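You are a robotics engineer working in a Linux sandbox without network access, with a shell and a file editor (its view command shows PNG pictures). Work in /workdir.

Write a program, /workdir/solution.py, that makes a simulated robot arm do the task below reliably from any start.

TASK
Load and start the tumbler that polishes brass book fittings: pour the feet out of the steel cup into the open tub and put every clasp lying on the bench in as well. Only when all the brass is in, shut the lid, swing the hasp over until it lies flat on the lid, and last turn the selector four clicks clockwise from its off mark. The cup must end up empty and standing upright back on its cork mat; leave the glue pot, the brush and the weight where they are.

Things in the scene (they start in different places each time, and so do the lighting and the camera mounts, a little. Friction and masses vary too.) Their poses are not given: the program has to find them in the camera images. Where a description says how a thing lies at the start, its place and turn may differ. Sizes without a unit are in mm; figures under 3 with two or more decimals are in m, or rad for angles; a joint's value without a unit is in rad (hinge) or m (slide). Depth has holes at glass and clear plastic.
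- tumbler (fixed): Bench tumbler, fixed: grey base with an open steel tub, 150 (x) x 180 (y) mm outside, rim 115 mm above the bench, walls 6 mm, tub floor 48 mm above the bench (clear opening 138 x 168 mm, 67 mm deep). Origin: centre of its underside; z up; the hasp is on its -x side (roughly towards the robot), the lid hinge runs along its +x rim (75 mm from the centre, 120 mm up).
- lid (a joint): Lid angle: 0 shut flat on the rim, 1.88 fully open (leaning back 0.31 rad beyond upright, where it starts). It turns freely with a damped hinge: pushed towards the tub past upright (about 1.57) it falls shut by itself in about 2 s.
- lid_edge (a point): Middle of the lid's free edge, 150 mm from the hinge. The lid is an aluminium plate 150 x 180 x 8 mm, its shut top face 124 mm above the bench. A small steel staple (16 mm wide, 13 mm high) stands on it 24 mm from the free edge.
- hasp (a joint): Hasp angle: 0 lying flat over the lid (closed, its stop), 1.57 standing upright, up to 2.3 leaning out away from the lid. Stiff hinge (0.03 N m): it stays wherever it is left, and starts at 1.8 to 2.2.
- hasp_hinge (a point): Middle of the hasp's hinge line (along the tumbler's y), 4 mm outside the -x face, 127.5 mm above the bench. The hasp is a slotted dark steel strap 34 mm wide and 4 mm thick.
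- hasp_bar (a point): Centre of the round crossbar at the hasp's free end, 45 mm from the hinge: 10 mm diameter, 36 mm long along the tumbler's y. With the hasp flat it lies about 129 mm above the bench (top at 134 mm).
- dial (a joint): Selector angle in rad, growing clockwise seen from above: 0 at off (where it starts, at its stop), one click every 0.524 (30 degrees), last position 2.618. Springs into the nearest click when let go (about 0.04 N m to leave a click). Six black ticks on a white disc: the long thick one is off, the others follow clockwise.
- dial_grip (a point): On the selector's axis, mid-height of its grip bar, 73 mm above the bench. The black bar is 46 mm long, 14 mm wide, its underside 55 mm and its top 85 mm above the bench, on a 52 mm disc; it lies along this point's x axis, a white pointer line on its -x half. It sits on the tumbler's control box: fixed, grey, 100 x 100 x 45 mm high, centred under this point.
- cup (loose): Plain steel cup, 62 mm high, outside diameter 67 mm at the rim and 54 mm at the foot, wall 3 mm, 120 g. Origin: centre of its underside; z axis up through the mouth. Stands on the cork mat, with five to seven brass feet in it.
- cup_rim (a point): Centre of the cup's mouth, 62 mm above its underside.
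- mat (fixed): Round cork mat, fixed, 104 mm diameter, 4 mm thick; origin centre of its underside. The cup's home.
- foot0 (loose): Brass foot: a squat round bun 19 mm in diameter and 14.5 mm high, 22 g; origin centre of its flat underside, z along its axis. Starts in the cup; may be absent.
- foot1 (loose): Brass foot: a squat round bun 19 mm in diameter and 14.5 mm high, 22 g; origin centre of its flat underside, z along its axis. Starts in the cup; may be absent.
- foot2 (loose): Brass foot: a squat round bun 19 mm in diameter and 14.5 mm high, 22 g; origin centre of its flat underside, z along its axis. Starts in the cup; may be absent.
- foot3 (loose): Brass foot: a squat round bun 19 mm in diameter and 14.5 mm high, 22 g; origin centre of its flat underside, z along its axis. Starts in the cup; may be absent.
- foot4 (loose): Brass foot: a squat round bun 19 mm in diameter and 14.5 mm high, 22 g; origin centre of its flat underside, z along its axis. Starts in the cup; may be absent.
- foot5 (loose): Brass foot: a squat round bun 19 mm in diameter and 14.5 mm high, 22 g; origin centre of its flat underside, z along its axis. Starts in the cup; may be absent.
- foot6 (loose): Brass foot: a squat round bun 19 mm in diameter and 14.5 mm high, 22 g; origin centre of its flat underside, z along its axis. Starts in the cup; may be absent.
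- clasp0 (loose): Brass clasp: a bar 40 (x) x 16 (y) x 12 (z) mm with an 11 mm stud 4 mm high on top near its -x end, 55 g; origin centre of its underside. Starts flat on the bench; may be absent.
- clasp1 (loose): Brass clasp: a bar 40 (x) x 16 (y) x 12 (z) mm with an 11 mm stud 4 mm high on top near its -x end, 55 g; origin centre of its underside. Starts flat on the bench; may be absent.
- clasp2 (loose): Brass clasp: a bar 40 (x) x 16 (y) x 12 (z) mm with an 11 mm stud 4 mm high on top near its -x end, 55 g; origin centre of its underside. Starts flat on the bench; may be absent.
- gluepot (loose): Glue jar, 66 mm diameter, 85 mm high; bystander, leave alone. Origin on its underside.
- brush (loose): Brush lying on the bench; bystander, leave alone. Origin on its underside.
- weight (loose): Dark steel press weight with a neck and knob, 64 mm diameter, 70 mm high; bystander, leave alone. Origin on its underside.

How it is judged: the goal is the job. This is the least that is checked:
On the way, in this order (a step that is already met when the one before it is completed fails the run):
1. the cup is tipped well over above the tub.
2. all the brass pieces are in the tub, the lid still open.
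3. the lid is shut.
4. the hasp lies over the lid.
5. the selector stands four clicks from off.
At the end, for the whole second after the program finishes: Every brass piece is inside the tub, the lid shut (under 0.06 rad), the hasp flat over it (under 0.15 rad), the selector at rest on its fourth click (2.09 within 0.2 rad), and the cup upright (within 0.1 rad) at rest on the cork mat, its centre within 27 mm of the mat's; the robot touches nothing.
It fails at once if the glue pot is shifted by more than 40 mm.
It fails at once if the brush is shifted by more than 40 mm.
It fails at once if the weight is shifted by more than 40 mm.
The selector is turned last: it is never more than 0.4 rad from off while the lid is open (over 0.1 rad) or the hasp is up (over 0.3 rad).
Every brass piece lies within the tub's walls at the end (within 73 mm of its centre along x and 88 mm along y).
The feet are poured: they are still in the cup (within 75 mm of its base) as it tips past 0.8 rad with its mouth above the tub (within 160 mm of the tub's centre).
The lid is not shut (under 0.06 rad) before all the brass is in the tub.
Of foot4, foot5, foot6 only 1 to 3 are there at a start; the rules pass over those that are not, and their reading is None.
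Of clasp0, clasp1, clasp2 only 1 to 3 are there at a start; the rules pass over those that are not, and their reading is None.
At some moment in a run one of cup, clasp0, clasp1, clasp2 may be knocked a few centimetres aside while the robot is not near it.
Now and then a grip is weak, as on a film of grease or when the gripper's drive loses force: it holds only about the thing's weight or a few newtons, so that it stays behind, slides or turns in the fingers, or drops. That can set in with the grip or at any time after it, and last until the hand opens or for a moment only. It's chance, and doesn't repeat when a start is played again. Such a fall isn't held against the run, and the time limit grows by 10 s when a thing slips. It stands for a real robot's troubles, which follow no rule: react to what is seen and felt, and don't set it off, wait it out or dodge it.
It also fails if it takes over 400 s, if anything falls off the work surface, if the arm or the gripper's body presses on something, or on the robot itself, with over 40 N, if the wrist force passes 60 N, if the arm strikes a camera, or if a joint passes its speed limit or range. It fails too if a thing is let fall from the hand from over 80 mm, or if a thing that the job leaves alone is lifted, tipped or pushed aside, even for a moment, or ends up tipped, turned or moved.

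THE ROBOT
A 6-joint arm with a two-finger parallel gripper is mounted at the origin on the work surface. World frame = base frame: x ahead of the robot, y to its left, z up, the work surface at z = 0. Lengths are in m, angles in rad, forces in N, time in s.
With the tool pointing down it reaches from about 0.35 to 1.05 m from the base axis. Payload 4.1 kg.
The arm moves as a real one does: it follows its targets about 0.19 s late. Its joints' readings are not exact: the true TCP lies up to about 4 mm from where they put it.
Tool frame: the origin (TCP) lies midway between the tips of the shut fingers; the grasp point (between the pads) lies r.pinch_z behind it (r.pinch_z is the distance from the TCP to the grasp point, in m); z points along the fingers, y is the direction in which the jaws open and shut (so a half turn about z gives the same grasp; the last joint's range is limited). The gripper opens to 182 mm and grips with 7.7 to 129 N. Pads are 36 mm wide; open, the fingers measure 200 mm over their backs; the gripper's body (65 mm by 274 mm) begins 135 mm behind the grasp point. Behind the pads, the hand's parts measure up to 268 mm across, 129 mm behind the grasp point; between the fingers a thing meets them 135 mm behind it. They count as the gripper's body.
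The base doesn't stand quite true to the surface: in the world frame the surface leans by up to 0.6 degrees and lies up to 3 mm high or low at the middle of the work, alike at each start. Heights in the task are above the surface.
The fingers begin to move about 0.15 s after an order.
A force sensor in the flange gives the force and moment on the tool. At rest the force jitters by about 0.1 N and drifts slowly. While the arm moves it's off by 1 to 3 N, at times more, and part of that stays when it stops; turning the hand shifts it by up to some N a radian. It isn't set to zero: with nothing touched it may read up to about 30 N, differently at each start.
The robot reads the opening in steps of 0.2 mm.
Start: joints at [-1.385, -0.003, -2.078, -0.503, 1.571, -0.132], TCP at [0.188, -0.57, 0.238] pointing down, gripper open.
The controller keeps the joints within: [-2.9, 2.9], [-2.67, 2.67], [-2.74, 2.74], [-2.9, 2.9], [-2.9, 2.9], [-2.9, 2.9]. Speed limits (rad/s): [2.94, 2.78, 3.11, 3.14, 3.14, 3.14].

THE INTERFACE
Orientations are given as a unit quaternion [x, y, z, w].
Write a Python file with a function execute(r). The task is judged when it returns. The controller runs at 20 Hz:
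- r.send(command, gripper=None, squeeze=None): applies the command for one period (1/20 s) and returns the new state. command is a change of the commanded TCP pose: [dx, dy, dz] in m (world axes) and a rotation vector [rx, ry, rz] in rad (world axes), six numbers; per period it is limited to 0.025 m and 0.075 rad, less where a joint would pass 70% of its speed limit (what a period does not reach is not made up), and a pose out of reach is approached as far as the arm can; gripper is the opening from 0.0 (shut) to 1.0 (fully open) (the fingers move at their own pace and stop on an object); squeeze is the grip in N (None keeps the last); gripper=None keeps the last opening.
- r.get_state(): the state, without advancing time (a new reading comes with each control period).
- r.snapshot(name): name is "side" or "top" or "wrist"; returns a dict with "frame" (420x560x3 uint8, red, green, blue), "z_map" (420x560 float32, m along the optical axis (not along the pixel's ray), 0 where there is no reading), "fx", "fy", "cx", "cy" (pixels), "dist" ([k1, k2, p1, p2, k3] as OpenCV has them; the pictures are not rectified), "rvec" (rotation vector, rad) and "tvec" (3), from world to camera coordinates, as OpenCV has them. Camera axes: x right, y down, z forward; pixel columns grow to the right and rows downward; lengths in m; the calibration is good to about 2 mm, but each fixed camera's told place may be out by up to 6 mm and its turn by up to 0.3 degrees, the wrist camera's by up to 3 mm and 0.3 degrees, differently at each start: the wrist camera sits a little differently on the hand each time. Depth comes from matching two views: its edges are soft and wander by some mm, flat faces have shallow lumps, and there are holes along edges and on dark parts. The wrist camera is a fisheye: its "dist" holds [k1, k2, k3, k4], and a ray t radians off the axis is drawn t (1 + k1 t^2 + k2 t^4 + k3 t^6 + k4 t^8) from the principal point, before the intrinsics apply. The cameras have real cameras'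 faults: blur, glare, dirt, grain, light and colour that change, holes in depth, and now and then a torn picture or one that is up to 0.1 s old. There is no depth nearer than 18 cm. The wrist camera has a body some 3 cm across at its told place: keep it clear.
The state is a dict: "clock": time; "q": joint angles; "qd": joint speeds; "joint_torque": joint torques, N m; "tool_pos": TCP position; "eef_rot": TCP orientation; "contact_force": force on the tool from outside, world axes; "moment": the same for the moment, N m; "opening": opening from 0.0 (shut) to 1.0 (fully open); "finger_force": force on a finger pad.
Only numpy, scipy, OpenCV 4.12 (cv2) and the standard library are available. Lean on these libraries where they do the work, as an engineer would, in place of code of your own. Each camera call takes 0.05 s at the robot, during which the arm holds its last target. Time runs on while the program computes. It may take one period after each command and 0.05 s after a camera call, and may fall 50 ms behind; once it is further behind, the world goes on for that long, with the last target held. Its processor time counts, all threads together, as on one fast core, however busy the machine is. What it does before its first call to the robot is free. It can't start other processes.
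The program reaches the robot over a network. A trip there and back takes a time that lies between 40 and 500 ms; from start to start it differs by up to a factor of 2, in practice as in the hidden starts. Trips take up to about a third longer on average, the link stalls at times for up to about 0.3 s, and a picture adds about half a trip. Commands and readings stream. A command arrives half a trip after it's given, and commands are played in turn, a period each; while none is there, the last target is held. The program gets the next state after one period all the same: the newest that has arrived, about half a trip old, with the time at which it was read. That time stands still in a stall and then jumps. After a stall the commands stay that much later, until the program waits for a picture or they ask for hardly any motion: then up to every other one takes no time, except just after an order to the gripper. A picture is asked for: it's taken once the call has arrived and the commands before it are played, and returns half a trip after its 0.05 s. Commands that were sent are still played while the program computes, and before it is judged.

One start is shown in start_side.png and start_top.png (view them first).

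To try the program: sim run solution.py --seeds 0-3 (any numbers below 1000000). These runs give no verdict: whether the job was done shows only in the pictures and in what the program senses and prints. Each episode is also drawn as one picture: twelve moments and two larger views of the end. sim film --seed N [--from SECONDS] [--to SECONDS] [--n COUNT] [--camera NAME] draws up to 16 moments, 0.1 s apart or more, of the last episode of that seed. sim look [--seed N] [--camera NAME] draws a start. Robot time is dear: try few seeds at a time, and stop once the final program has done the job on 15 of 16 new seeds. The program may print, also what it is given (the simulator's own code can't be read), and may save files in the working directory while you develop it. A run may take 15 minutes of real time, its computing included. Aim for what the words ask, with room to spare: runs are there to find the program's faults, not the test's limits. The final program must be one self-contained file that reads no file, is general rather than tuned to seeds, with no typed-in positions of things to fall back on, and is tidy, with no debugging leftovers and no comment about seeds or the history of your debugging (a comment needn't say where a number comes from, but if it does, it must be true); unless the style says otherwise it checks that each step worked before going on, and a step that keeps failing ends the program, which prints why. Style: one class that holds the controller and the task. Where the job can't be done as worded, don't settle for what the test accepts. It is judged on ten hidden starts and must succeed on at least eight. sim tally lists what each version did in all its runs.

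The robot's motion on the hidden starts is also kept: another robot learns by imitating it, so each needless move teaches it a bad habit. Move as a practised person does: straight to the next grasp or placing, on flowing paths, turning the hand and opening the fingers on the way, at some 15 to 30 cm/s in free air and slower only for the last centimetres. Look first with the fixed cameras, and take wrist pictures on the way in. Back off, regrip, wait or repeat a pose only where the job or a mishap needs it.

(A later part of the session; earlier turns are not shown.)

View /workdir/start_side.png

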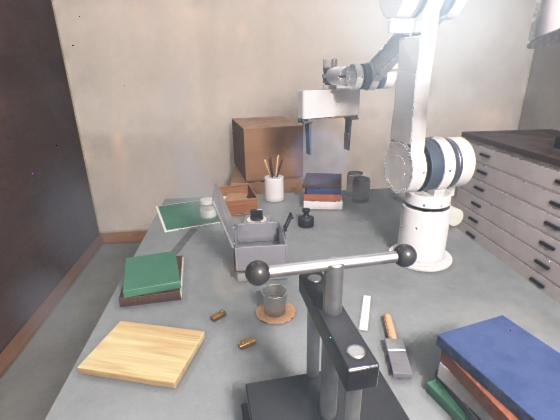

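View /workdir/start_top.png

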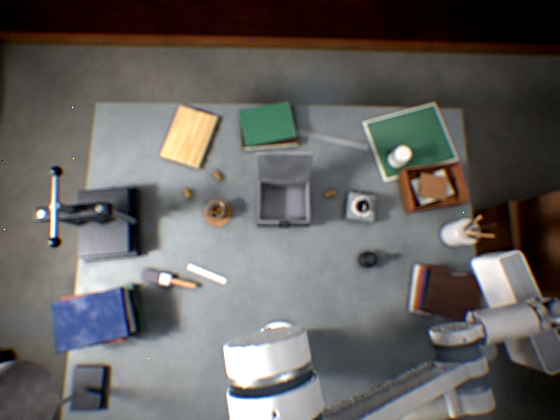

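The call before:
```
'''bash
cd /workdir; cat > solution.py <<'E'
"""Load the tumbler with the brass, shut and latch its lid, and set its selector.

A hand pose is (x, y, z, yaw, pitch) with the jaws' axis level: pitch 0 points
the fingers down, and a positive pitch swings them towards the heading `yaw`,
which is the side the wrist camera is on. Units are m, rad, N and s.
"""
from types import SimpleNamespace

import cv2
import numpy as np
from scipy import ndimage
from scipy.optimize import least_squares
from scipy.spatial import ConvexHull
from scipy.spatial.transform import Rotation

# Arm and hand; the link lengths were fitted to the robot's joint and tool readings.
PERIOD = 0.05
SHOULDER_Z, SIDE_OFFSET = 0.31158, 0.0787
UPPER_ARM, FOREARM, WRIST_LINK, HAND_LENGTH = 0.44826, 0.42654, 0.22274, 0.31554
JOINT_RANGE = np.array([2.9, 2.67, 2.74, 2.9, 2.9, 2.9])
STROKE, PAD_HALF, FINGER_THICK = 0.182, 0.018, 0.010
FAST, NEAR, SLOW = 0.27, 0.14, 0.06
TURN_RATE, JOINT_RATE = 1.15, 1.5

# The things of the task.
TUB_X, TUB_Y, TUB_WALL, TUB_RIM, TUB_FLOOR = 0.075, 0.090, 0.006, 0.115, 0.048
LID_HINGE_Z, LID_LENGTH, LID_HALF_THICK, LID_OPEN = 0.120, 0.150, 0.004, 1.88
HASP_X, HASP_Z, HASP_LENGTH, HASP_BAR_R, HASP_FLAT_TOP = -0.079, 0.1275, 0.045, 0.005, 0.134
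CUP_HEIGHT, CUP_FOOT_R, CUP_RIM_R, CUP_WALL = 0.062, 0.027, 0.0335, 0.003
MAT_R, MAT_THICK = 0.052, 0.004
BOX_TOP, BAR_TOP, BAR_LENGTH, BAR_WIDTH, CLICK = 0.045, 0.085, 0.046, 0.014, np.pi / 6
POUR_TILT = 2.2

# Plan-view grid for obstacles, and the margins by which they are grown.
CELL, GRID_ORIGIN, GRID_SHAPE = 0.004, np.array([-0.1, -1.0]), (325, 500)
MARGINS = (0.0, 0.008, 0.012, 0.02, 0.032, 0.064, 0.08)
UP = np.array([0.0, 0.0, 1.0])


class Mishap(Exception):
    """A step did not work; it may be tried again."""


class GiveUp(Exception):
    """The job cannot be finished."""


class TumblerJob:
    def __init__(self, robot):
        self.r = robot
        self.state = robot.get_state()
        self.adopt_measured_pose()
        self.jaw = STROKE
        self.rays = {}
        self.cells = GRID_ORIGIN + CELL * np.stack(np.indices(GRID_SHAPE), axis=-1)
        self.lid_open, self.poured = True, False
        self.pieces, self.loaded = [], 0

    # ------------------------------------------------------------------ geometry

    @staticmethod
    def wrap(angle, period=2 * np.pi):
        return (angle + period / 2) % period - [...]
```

View /workdir/pics/c.png

```text
[-0.  0.  0.  0.  0. -0.]
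[-0.     0.     0.     0.001  0.001 -0.   ]
[ 0.    -0.    -0.    -0.    -0.001  0.   ]
[-0. -0. -0.  0.  0. -0.]
[-0.001 -0.    -0.001 -0.001  0.001 -0.001]
[ 0.  0.  0.  0. -0.  0.]
[-0.  0.  0.  0.  0. -0.]
[-0. -0. -0.  0.  0.  0.]
misfit 0.0053527737 0.0037338142
  spot [-0.012 -0.372] 1.27 3.6 0.08
  spot [0.184 0.424] 1.04 3.9 0.03
  spot [0.28  0.304] 1.36 3.8 0.08
  spot [ 0.588 -0.08 ] 1.08 3.5 0.05
  spot [0.628 0.364] 2.91 6.4 0.37
  spot [ 0.82  -0.204] 1.09 3.9 0.04
  spot [0.504 0.476] 1.22 5.5 0.02
  spot [0.572 0.484] 1.39 8.7 0.03
  spot [0.624 0.368] 2.68 5.5 0.42
  spot [ 0.796 -0.104] 1.36 6.1 0.03
0 tub [ 0.527  0.099  0.001 -0.219] cup [0.524 0.328 0.007] dial [ 0.448 -0.16  -0.001] 1 [-0.     0.003] 0.32 0.01
misfit 0.0057175905 0.003292443
  spot [0.236 0.752] 1.02 3.6 0.05
  spot [0.264 0.284] 1.32 4.6 0.05
  spot [0.404 0.336] 1.45 2.9 0.19
  spot [0.42  0.304] 1.78 2.8 0.19
  spot [ 0.476 -0.492] 1.21 3.9 0.06
  spot [0.484 0.184] 2.97 7.6 0.35
  spot [ 0.768 -0.36 ] 1.06 2.5 0.1
  spot [ 0.804 -0.356] 1.17 2.7 0.09
  spot [0.296 0.352] 1.11 6.5 0.01
  spot [0.492 0.18 ] 2.9 7.0 0.32
  spot [0.564 0.476] 1.19 7.7 0.02
  spot [0.688 0.296] 1.22 3.4 0.12
  spot [0.76 0.28] 2.23 8.5 0.15
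  spot [ 0.772 -0.092] 1.03 5.4 0.01
  spot [0.796 0.264] 1.86 6.9 0.1
  spot [0.84  0.252] 1.84 6.8 0.09
1 tub [ 0.522 -0.102  0.    -0.717] cup [0.464 0.352 0.007] dial [ 0.292 -0.332 -0.001] 5 [0. 0.] 0.29 0.019
misfit 0.005188116 0.004193586
  spot [0.136 0.4  ] 1.01 3.2 0.04
  spot [0.252 0.232] 1.13 4.1 0.04
  spot [0.468 0.36 ] 2.93 6.6 0.42
  spot [ 0.496 -0.74 ] 1.25 2.7 0.13
  spot [0.552 0.26 ] 2.52 4.5 0.39
  spot [ 0.568 -0.324] 2.76 5.6 0.47
  spot [0.696 0.28 ] 1.07 3.2 0.06
  spot [ 0.764 -0.38 ] 1.07 1.9 0.15
  spot [ 0.816 -0.364] 1.48 3.0 0.16
  spot [0.46  0.368] 2.98 7.1 0.42
  spot [0.548 0.268] 2.98 8.1 0.39
  spot [0.56  0.476] 1.51 9.4 0.03
  spot [ 0.808 -0.136] 1.0 5.1 0.02
2 tub [ 0.522 -0.095  0.007 -0.21 ] cup [0.428 0.192 0.011] dial [ 0.308 -0.356  0.006] 4 [0. 0.] 0.28 0.017
misfit 0.0047943788 0.003045285
  spot [0.3   0.748] 1.11 3.1 0.08
  spot [0.46  0.388] 2.78 8.0 0.22
  spot [0.532 0.336] 2.78 5.9 0.27
  spot [ 0.588 -0.268] 2.97 8.3 0.5
  spot [0.688 0.288] 1.21 4.6 0.03
  spot [ 0.78  -0.376] 1.8 4.1 0.15
  spot [ 0.792 -0.304] 1.0 3.6 0.03
  spot [0.456 0.38 ] 2.98 8.1 0.39
  spot [0.524 0.332] 2.94 6.9 0.47
  spot [0.568 0.48 ] 1.46 11.2 0.02
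3 tub [ 0.601 -0.051 -0.003 -0.199] cup [0.576 0.208 0.003] dial [ 0.376 -0.268 -0.004] 4 [-0.002 -0.001] 0.26 0.017
misfit 0.0049449448 0.003166298
  spot [0.248 0.216] 1.22 3.1 0.1
  spot [0.268 0.744] 1.12 3.5 0.06
  spot [0.272 0.28 ] 1.5 4.2 0.09
  spot [0.292 0.336] 1.24 3.0 0.1
  spot [ 0.348 -0.188] 1.73 2.5 0.22
  spot [ 0.384 -0.16 ] 1.87 3.0 0.27
  spot [0.564 0.376] 1.65 5.3 0.08
  spot [ 0.804 -0.364] 1.74 4.5 0.12
  spot [0.204 0.324] 1.23 4.5 0.04
  spot [ 0.396 -0.148] 1.07 2.6 0.08
  spot [0.516 0.468] 1.37 8.8 0.02
  spot [0.56  0.372] 2.95 8.1 0.35
  spot [ 0.768 -0.088] 1.03 4.5 0.02
4 tub [ 0.544  0.136 -0.002 -0.083] cup [ 0.404 -0.22  -0.   ] dial [ 0.412  0.392 -0.   ] 4 [0. 0.] 0.29 0.017
misfit 0.005435951 0.0020152498
  spot [0.252 0.236] 1.02 3.7 0.04
  spot [0.272 0.74 ] 1.11 3.1 0.07
  spot [ 0.328 -0.184] 1.1 2.4 0.23
  spot [ 0.38  -0.728] 1.62 4.4 0.11
  spot [0.54  0.348] 2.98 8.2 0.37
  spot [ 0.74  -0.392] 1.65 4.0 0.12
  spot [ 0.28  -0.468] 1.07 8.2 0.03
  spot [ 0.448 -0.052] 1.52 9.9 0.03
  spot [0.536 0.352] 2.84 6.2 0.43
  spot [0.56  0.484] 1.33 7.4 0.04
  spot [ 0.788 -0.108] 1.48 6.9 0.02
  spot [ 0.808 -0.38 ] 1.07 3.3 0.05
5 tub [ 0.547  0.048 -0.003 -0.14 ] cup [ 0.38  -0.216 -0.001] dial [ 0.44   0.376 -0.001] 4 [ 0.003 -0.002] 0.26 0.017
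misfit 0.005074947 0.0029147966
  spot [-0.1    0.744] 1.14 3.1 0.08
  spot [0.252 0.228] 1.01 3.1 0.06
  spot [0.268 0.744] 1.15 3.3 0.08
  spot [ 0.492 -0.636] 1.15 3.3 0.07
  spot [ 0.54 -0.24] 2.85 6.0 0.51
  spot [ 0.544 -0.316] 1.05 3.5 0.06
  spot [0.576 0.212] 2.92 6.8 0.44
  spot [ 0.804 -0.364] 1.66 2.9 0.18
  spot [ 0.832 -0.28 ] 1.18 4.5 0.03
  spot [0.292 0.348] 1.17 6.1 0.03
  spot [0.512 0.48 ] 1.55 11.7 0.03
  spot [0.56 0.48] 1.29 8.6 0.01
  spot [0.58  0.212] 2.97 7.1 0.35
  spot [0.664 0.06 ] 1.35 7.5 0.02
6 tub [ 0.566  0.066  0.005 -0.205] cup [ 0.484 -0.336  0.007] dial [0.556 0.384 0.005] 4 [0.001 0.003] 0.29 0.017
misfit 0.0050999233 0.0027509944
  spot [-0.1   0.58] 1.08 3.6 0.06
  spot [0.236 0.74 ] 1.03 3.3 0.06
  spot [ 0.524 -0.188] 2.97 8.0 0.5
  spot [0.632 0.184] 2.81 6.0 0.37
  spot [ 0.768 -0.384] 1.36 3.1 0.12
  spot [ 0.804 -0.368] 1.35 2.1 0.17
  spot [0.5   0.256] 1.58 12.0 0.03
  spot [0.572 0.484] 1.15 7.5 0.02
  spot [0.632 0.188] 2.79 6.2 0.29
7 tub [ 0.544  0.003  0.    -0.409] cup [0.532 0.356 0.006] dial [ 0.388 -0.292 -0.002] 3 [ 0.002 -0.001] 0.26 0.014
misfit 0.0041235606 0.003126126
  spot [0.212 0.74 ] 1.06 2.8 0.08
  spot [0.496 0.152] 2.98 8.3 0.48
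  spot [ 0.512 -0.288] 2.71 5.3 0.5
  spot [0.58  0.236] 2.9 6.8 0.36
  spot [ 0.752 -0.388] 1.26 1.9 0.17
  spot [ 0.812 -0.372] 1.43 1.7 0.22
  spot [0.492 0.16 ] 2.81 5.9 0.33
  spot [0.512 0.472] 1.35 6.4 0.02
  spot [0.588 0.24 ] 2.98 8.3 0.34
8 tub [ 0.519 -0.095  0.002 -0.653] cup [0.472 0.256 0.008] dial [ 0.312 -0.36  -0.   ] 3 [0. 0.] 0.28 0.015
misfit 0.0058780354 0.0032239428
  spot [ 0.492 -0.18 ] 1.59 3.1 0.18
  spot [ 0.54  -0.188] 1.03 2.2 0.17
  spot [0.548 0.5  ] 1.24 2.5 0.12
  spot [ 0.564 -0.292] 2.9 6.5 0.48
  spot [0.628 0.22 ] 2.94 8.2 0.37
  spot [0.244 0.3  ] 1.22 3.4 0.15
  spot [0.564 0.476] 1.19 8.5 0.02
  spot [ 0.572 -0.292] 2.48 4.2 0.4
  spot [0.616 0.216] 2.91 6.7 0.39
  spot [ 0.776 -0.1  ] 1.22 5.1 0.04
  spot [ 0.792 -0.12 ] 1.14 5.4 0.04
9 tub [0.56  0.055 0.001 0.089] cup [ 0.512 -0.244  0.004] dial [0.412 0.324 0.002] 3 [ 0. -0.] 0.29 0.016
misfit 0.004754508 0.0026974608
  spot [0.36  0.436] 1.04 5.2 0.02
  spot [ 0.472 -0.332] 1.49 2.7 0.22
  spot [0.604 0.272] 2.51 5.6 0.21
  spot [0.276 0.304] 1.02 3.4 0.05
  spot [0.548 0.48 ] 1.5 9.2 0.02
  spot [0.608 0.272] 2.95 8.5 0.35
  spot [0.808 0.26 ] 1.05 3.7 0.05
10 tub [ 0.512  0.067 -0.003  0.158] cup [ 0.512 -0.38  -0.002] dial [ 0.436  0.388 -0.001] 1 [-0.004  0.   ] 0.26 0.01
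misfit 0.004807436 0.003599268
  spot [0.24  0.212] 1.27 4.6 0.04
  spot [0.528 0.352] 2.99 8.7 0.4
  spot [0.576 0.28 ] 2.92 7.3 0.36
  spot [ 0.664 -0.196] 2.69 5.5 0.36
  spot [ 0.724 -0.384] 1.57 3.7 0.13
  spot [ 0.812 -0.368] 1.62 4.2 0.11
  spot [0.516 0.48 ] 1.4 8.8 0.02
  spot [0.528 0.352] 2.93 7.3 0.27
  spot [0.548 0.484] 1.31 9.6 0.03
  spot [0.568 0.28 ] 2.83 6.3 0.24
  spot [ 0.66  -0.188] 2.43 6.7 0.19
11 tub [ 0.524  0.111 -0.002  0.341] cup [ 0.328 -0.384 -0.002] dial [0.412 0.388 0.   ] 5 [-0.001  0.   ] 0.28 0.019
misfit 0.0043526674 0.0026892792
  spot [0.092 0.364] 1.19 4.3 0.03
  spot [0.24 0.74] 1.29 3.5 0.09
  spot [0.276 0.296] 1.02 3.0 0.06
  spot [0.296 0.744] 1.23 2.6 0.11
  spot [ 0.368 -0.74 ] 1.15 2.5 0.11
  spot [0.524 0.332] 2.77 5.6 0.48
  spot [ 0.556 -0.284] 2.98 8.2 0.5
  spot [ 0.784 -0.376] 1.13 2.0 0.16
  spot [ 0.82 -0.36] 1.2 2.6 0.14
  spot [0.24 0.3 ] 1.06 3.5 0.06
  spot [0.296 0.324] 1.17 6.2 0.02
  spot [ 0.34  -0.308] 1.08 2.3 0.11
  spot [0.472 0.468] 1.33 8.5 0.04
  spot [0.524 0.332] 2.99 8.3 0.44
  spot [ 0.548 -0.28 ] 2.29 3.5 0.25
  spot [0.556 0.476] 1.38 7.0 0.03
  spot [0.688 0.292] 1.68 4.3 0.14
  spot [0.732 0.276] 1.38 4.6 0.08
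  spot [ 0.784 -0.112] 1.52 6.1 0.06
  spot [0.784 0.26 ] 1.28 4.4 0.08
12 tub [0.55  0.072 0.003 0.585] cup [ 0.348 -0.372  0.006] dial [0.408 0.272 0.004] 4 [0. 0.] 0.28 0.017
misfit 0.005583233 0.0029630773
  spot [0.276 0.304] 1.0 3.9 0.01
  spot [0.448 0.352] 1.38 5.3 0.04
  spot [ 0.516 -0.256] 2.27 5.4 0.18
  spot [0.592 0.172] 2.13 5.8 0.14
  spot [ 0.812 -0.364] 1.47 5.4 0.04
  spot [0.452 0.348] 2.96 8.4 0.3
  spot [0.48  0.472] 1.22 6.0 0.02
  spot [0.556 0.48 ] 1.44 8.3 0.02
  spot [0.592 0.172] 2.97 6.7 0.32
  spot [ 0.78  -0.092] 1.25 7.1 0.04
13 tub [ 0.561  0.004  0.004 -0.379] cup [0.424 0.232 0.008] dial [ 0.376 -0.268  0.002] 3 [0.004 0.001] 0.27 0.014
misfit 0.0055406685 0.00341842
  spot [0.264 0.272] 1.2 4.5 0.04
  spot [0.464 0.348] 2.92 7.2 0.37
  spot [ 0.484 -0.724] 1.35 5.1 0.06
  spot [0.536 0.352] 2.97 7.4 0.32
  spot [ 0.712 -0.388] 1.09 2.0 0.12
  spot [ 0.8   -0.364] 1.2 2.1 0.14
  spot [ 0.456 -0.232] 1.77 3.7 0.17
  spot [0.464 0.344] 2.95 6.6 0.32
  spot [0.536 0.352] 2.95 7.0 0.39
14 tub [ 0.566 -0.054  0.003 -0.226] cup [ 0.412 -0.28   0.005] dial [0.656 0.212 0.005] 3 [0. 0.] 0.28 0.015
misfit 0.0047639045 0.0033678517
  spot [0.26  0.252] 1.03 3.2 0.06
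  spot [0.592 0.356] 2.84 7.3 0.22
  spot [0.64  0.228] 2.96 8.3 0.32
  spot [ 0.648 -0.42 ] 1.21 3.5 0.09
  spot [ 0.656 -0.268] 2.99 8.5 0.41
  spot [ 0.78 -0.28] 1.05 3.7 0.03
  spot [ 0.816 -0.36 ] 2.15 6.1 0.13
  spot [0.272 0.296] 1.33 4.2 0.07
  spot [0.556 0.48 ] 1.5 9.9 0.02
  spot [0.588 0.348] 2.98 8.1 0.39
  spot [0.64 0.22] 2.95 6.8 0.38
15 tub [ 0.556 -0.029  0.002 -0.108] cup [0.504 0.404 0.008] dial [ 0.484 -0.32   0.   ] 5 [-0.003 -0.002] 0.29 0.019
misfit 0.0053378833 0.0031025007
  spot [-0.028  0.744] 1.11 3.7 0.06
  spot [0.204 0.744] 1.05 4.1 0.07
  spot [ 0.34  -0.316] 1.63 3.5 0.19
  spot [ 0.484 -0.732] 1.41 4.6 0.11
  spot [ 0.68  -0.236] 2.88 6.4 0.36
  spot [ 0.816 -0.36 ] 1.33 1.9 0.16
  spot [0.488 0.476] 1.53 9.9 0.03
16 tub [ 0.595 -0.017  0.002  0.075] cup [ 0.324 -0.376  0.004] dial [0.544 0.296 0.003] 3 [ 0.003 -0.003] 0.27 0.014
misfit 0.005434175 0.0035521279
  spot [0.268 0.316] 1.12 3.9 0.04
  spot [0.376 0.5  ] 1.2 4.4 0.04
  spot [0.496 0.38 ] 2.69 5.5 0.27
  spot [0.516 0.22 ] 1.58 2.1 0.21
  spot [0.576 0.356] 2.85 7.8 0.22
  spot [ 0.82  -0.352] 1.6 4.0 0.12
  spot [0.476 0.472] 1.02 4.6 0.02
  spot [0.496 0.376] 2.89 6.4 0.45
  spot [ 0.5   -0.052] 1.26 9.0 0.02
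  spot [0.504 0.264] 1.25 2.6 0.23
  spot [0.516 0.476] 1.21 5.9 0.02
  spot [0.524 0.216] 1.12 3.2 0.11
  spot [0.576 0.352] 2.96 7.5 0.45
  spot [0.684 0.296] 1.16 4.7 0.03
  spot [0.776 0.268] 1.01 3.2 0.05
  spot [0.808 0.256] 1.07 3.5 0.05
17 tub [ 0.597  0.046  0.    -0.109] cup [0.564 0.264 0.006] dial [ 0.52  -0.288 -0.001] 4 [-0.002  0.001] 0.26 0.017
misfit 0.0052056834 0.0029163498
  spot [ 0.432 -0.288] 1.76 2.7 0.21
  spot [0.524 0.384] 2.67 7.7 0.2
  spot [0.62  0.228] 2.45 7.9 0.16
  spot [0.528 0.384] 2.97 7.8 0.43
  spot [0.568 0.476] 1.25 10.7 0.02
  spot [0.624 0.232] 2.94 7.3 0.29
18 tub [ 0.554 -0.078  0.002 -0.275] cup [ 0.452 -0.348  0.005] dial [0.524 0.2   0.002] 3 [0. 0.] 0.26 0.014
misfit 0.0050981594 0.002961664
  spot [ 0.372 -0.728] 1.17 3.6 0.08
  spot [0.488 0.34 ] 2.66 5.3 0.35
  spot [0.58  0.308] 2.93 7.0 0.37
  spot [ 0.608 -0.24 ] 2.96 7.5 0.47
  spot [ 0.748 -0.372] 1.75 3.7 0.15
  spot [ 0.82  -0.352] 1.22 2.3 0.13
  spot [0.248 0.32 ] 1.54 5.3 0.09
  spot [0.288 0.348] 1.06 4.2 0.07
  spot [0.472 0.468] 1.35 8.1 0.03
  spot [0.5   0.336] 2.97 7.1 0.34
  spot [0.584 0.3  ] 2.96 7.4 0.36
  spot [0.692 0.296] 1.42 5.7 0.08
  spot [0.76  0.276] 1.42 4.4 0.1
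  spot [0.796 0.264] 1.03 2.9 0.11
  spot [0.844 0.248] 1.55 6.7 0.05
19 tub [ 0.551 -0.073  0.     0.116] cup [ 0.508 -0.252  0.003] dial [0.38  0.212 0.001] 6 [0. 0.] 0.26 0.021
misfit 0.0061104535 0.0025260402
  spot [ 0.5  -0.74] 1.02 2.7 0.08
  spot [ 0.528 -0.144] 2.96 7.1 0.43
  spot [0.656 0.152] 2.84 6.8 0.24
  spot [ 0.812 -0.364] 1.71 5.0 0.1
  spot [0.488 0.476] 1.18 7.4 0.02
  spot [0.568 0.484] 1.04 7.2 0.01
  spot [0.656 0.144] 2.66 6.3 0.22
20 tub [ 0.601  0.006 -0.005 -0.176] cup [0.476 0.3   0.001] dial [ 0.52  -0.276 -0.007] 3 [-0.002  0.002] 0.26 0.014
misfit 0.0054072933 0.003056488
  spot [0.148 0.44 ] 1.14 3.1 0.08
  spot [0.244 0.748] 1.04 2.9 0.08
  spot [ 0.52  -0.288] 2.98 9.0 0.56
  spot [0.564 0.436] 2.94 7.6 0.35
  spot [ 0.66  -0.404] 1.26 2.1 0.14
  spot [0.676 0.2  ] 2.42 4.4 0.34
  spot [0.48  0.476] 1.06 11.7 0.02
  spot [0.524 0.164] 1.04 3.6 0.07
  spot [0.56  0.436] 2.93 7.3 0.39
  spot [0.68  0.184] 2.91 6.6 0.38
  spot [0.716 0.292] 1.29 4.5 0.08
  spot [ 0.796 -0.108] 1.28 4.9 0.06
  spot [0.836 0.256] 1.07 3.5 0.06
21 tub [ 0.56  -0.051  0.001 -0.244] cup [0.568 0.208 0.007] dial [ 0.352 -0.284 -0.001] 3 [0. 0.] 0.26 0.014
misfit 0.0060614734 0.0027841192
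  spot [0.272 0.292] 1.25 3.6 0.08
  spot [0.54 0.3 ] 2.71 5.6 0.42
  spot [ 0.66  -0.196] 2.99 9.7 0.44
  spot [0.664 0.244] 2.94 7.4 0.36
  spot [ 0.768 -0.384] 1.23 3.2 0.1
  spot [ 0.812 -0.368] 1.27 2.4 0.13
  spot [0.504 0.472] 1.4 12.0 0.02
  spot [0.544 0.472] 1.03 4.3 0.02
  spot [0.552 0.308] 2.95 6.8 0.44
  spot [0.576 0.48 ] 1.1 7.8 0.02
  spot [0.672 0.244] 2.95 7.0 0.42
  spot [ 0.68  -0.188] 2.63 5.8 0.25
22 tub [0.542 0.021 0.006 0.535] cup [0.48  0.368 0.01 ] dial [ 0.564 -0.256  0.006] 3 [0. 0.] 0.25 0.014
misfit 0.0049940944 0.0025528516
  spot [0.496 0.416] 2.96 7.5 0.41
  spot [ 0.516 -0.336] 2.93 6.9 0.42
  spot [0.632 0.312] 2.95 8.0 0.38
  spot [ 0.78  -0.372] 1.31 3.3 0.1
  spot [ 0.816 -0.36 ] 1.58 3.4 0.13
  spot [0.492 0.412] 2.92 6.9 0.49
  spot [0.624 0.316] 2.92 7.4 0.35
  spot [ 0.8   -0.128] 1.39 7.9 0.03
23 tub [ 0.555 -0.033  0.002 -0.013] cup [ 0.412 -0.22   0.005] dial [0.404 0.256 0.004] 4 [-0.003 -0.003] 0.28 0.017
```

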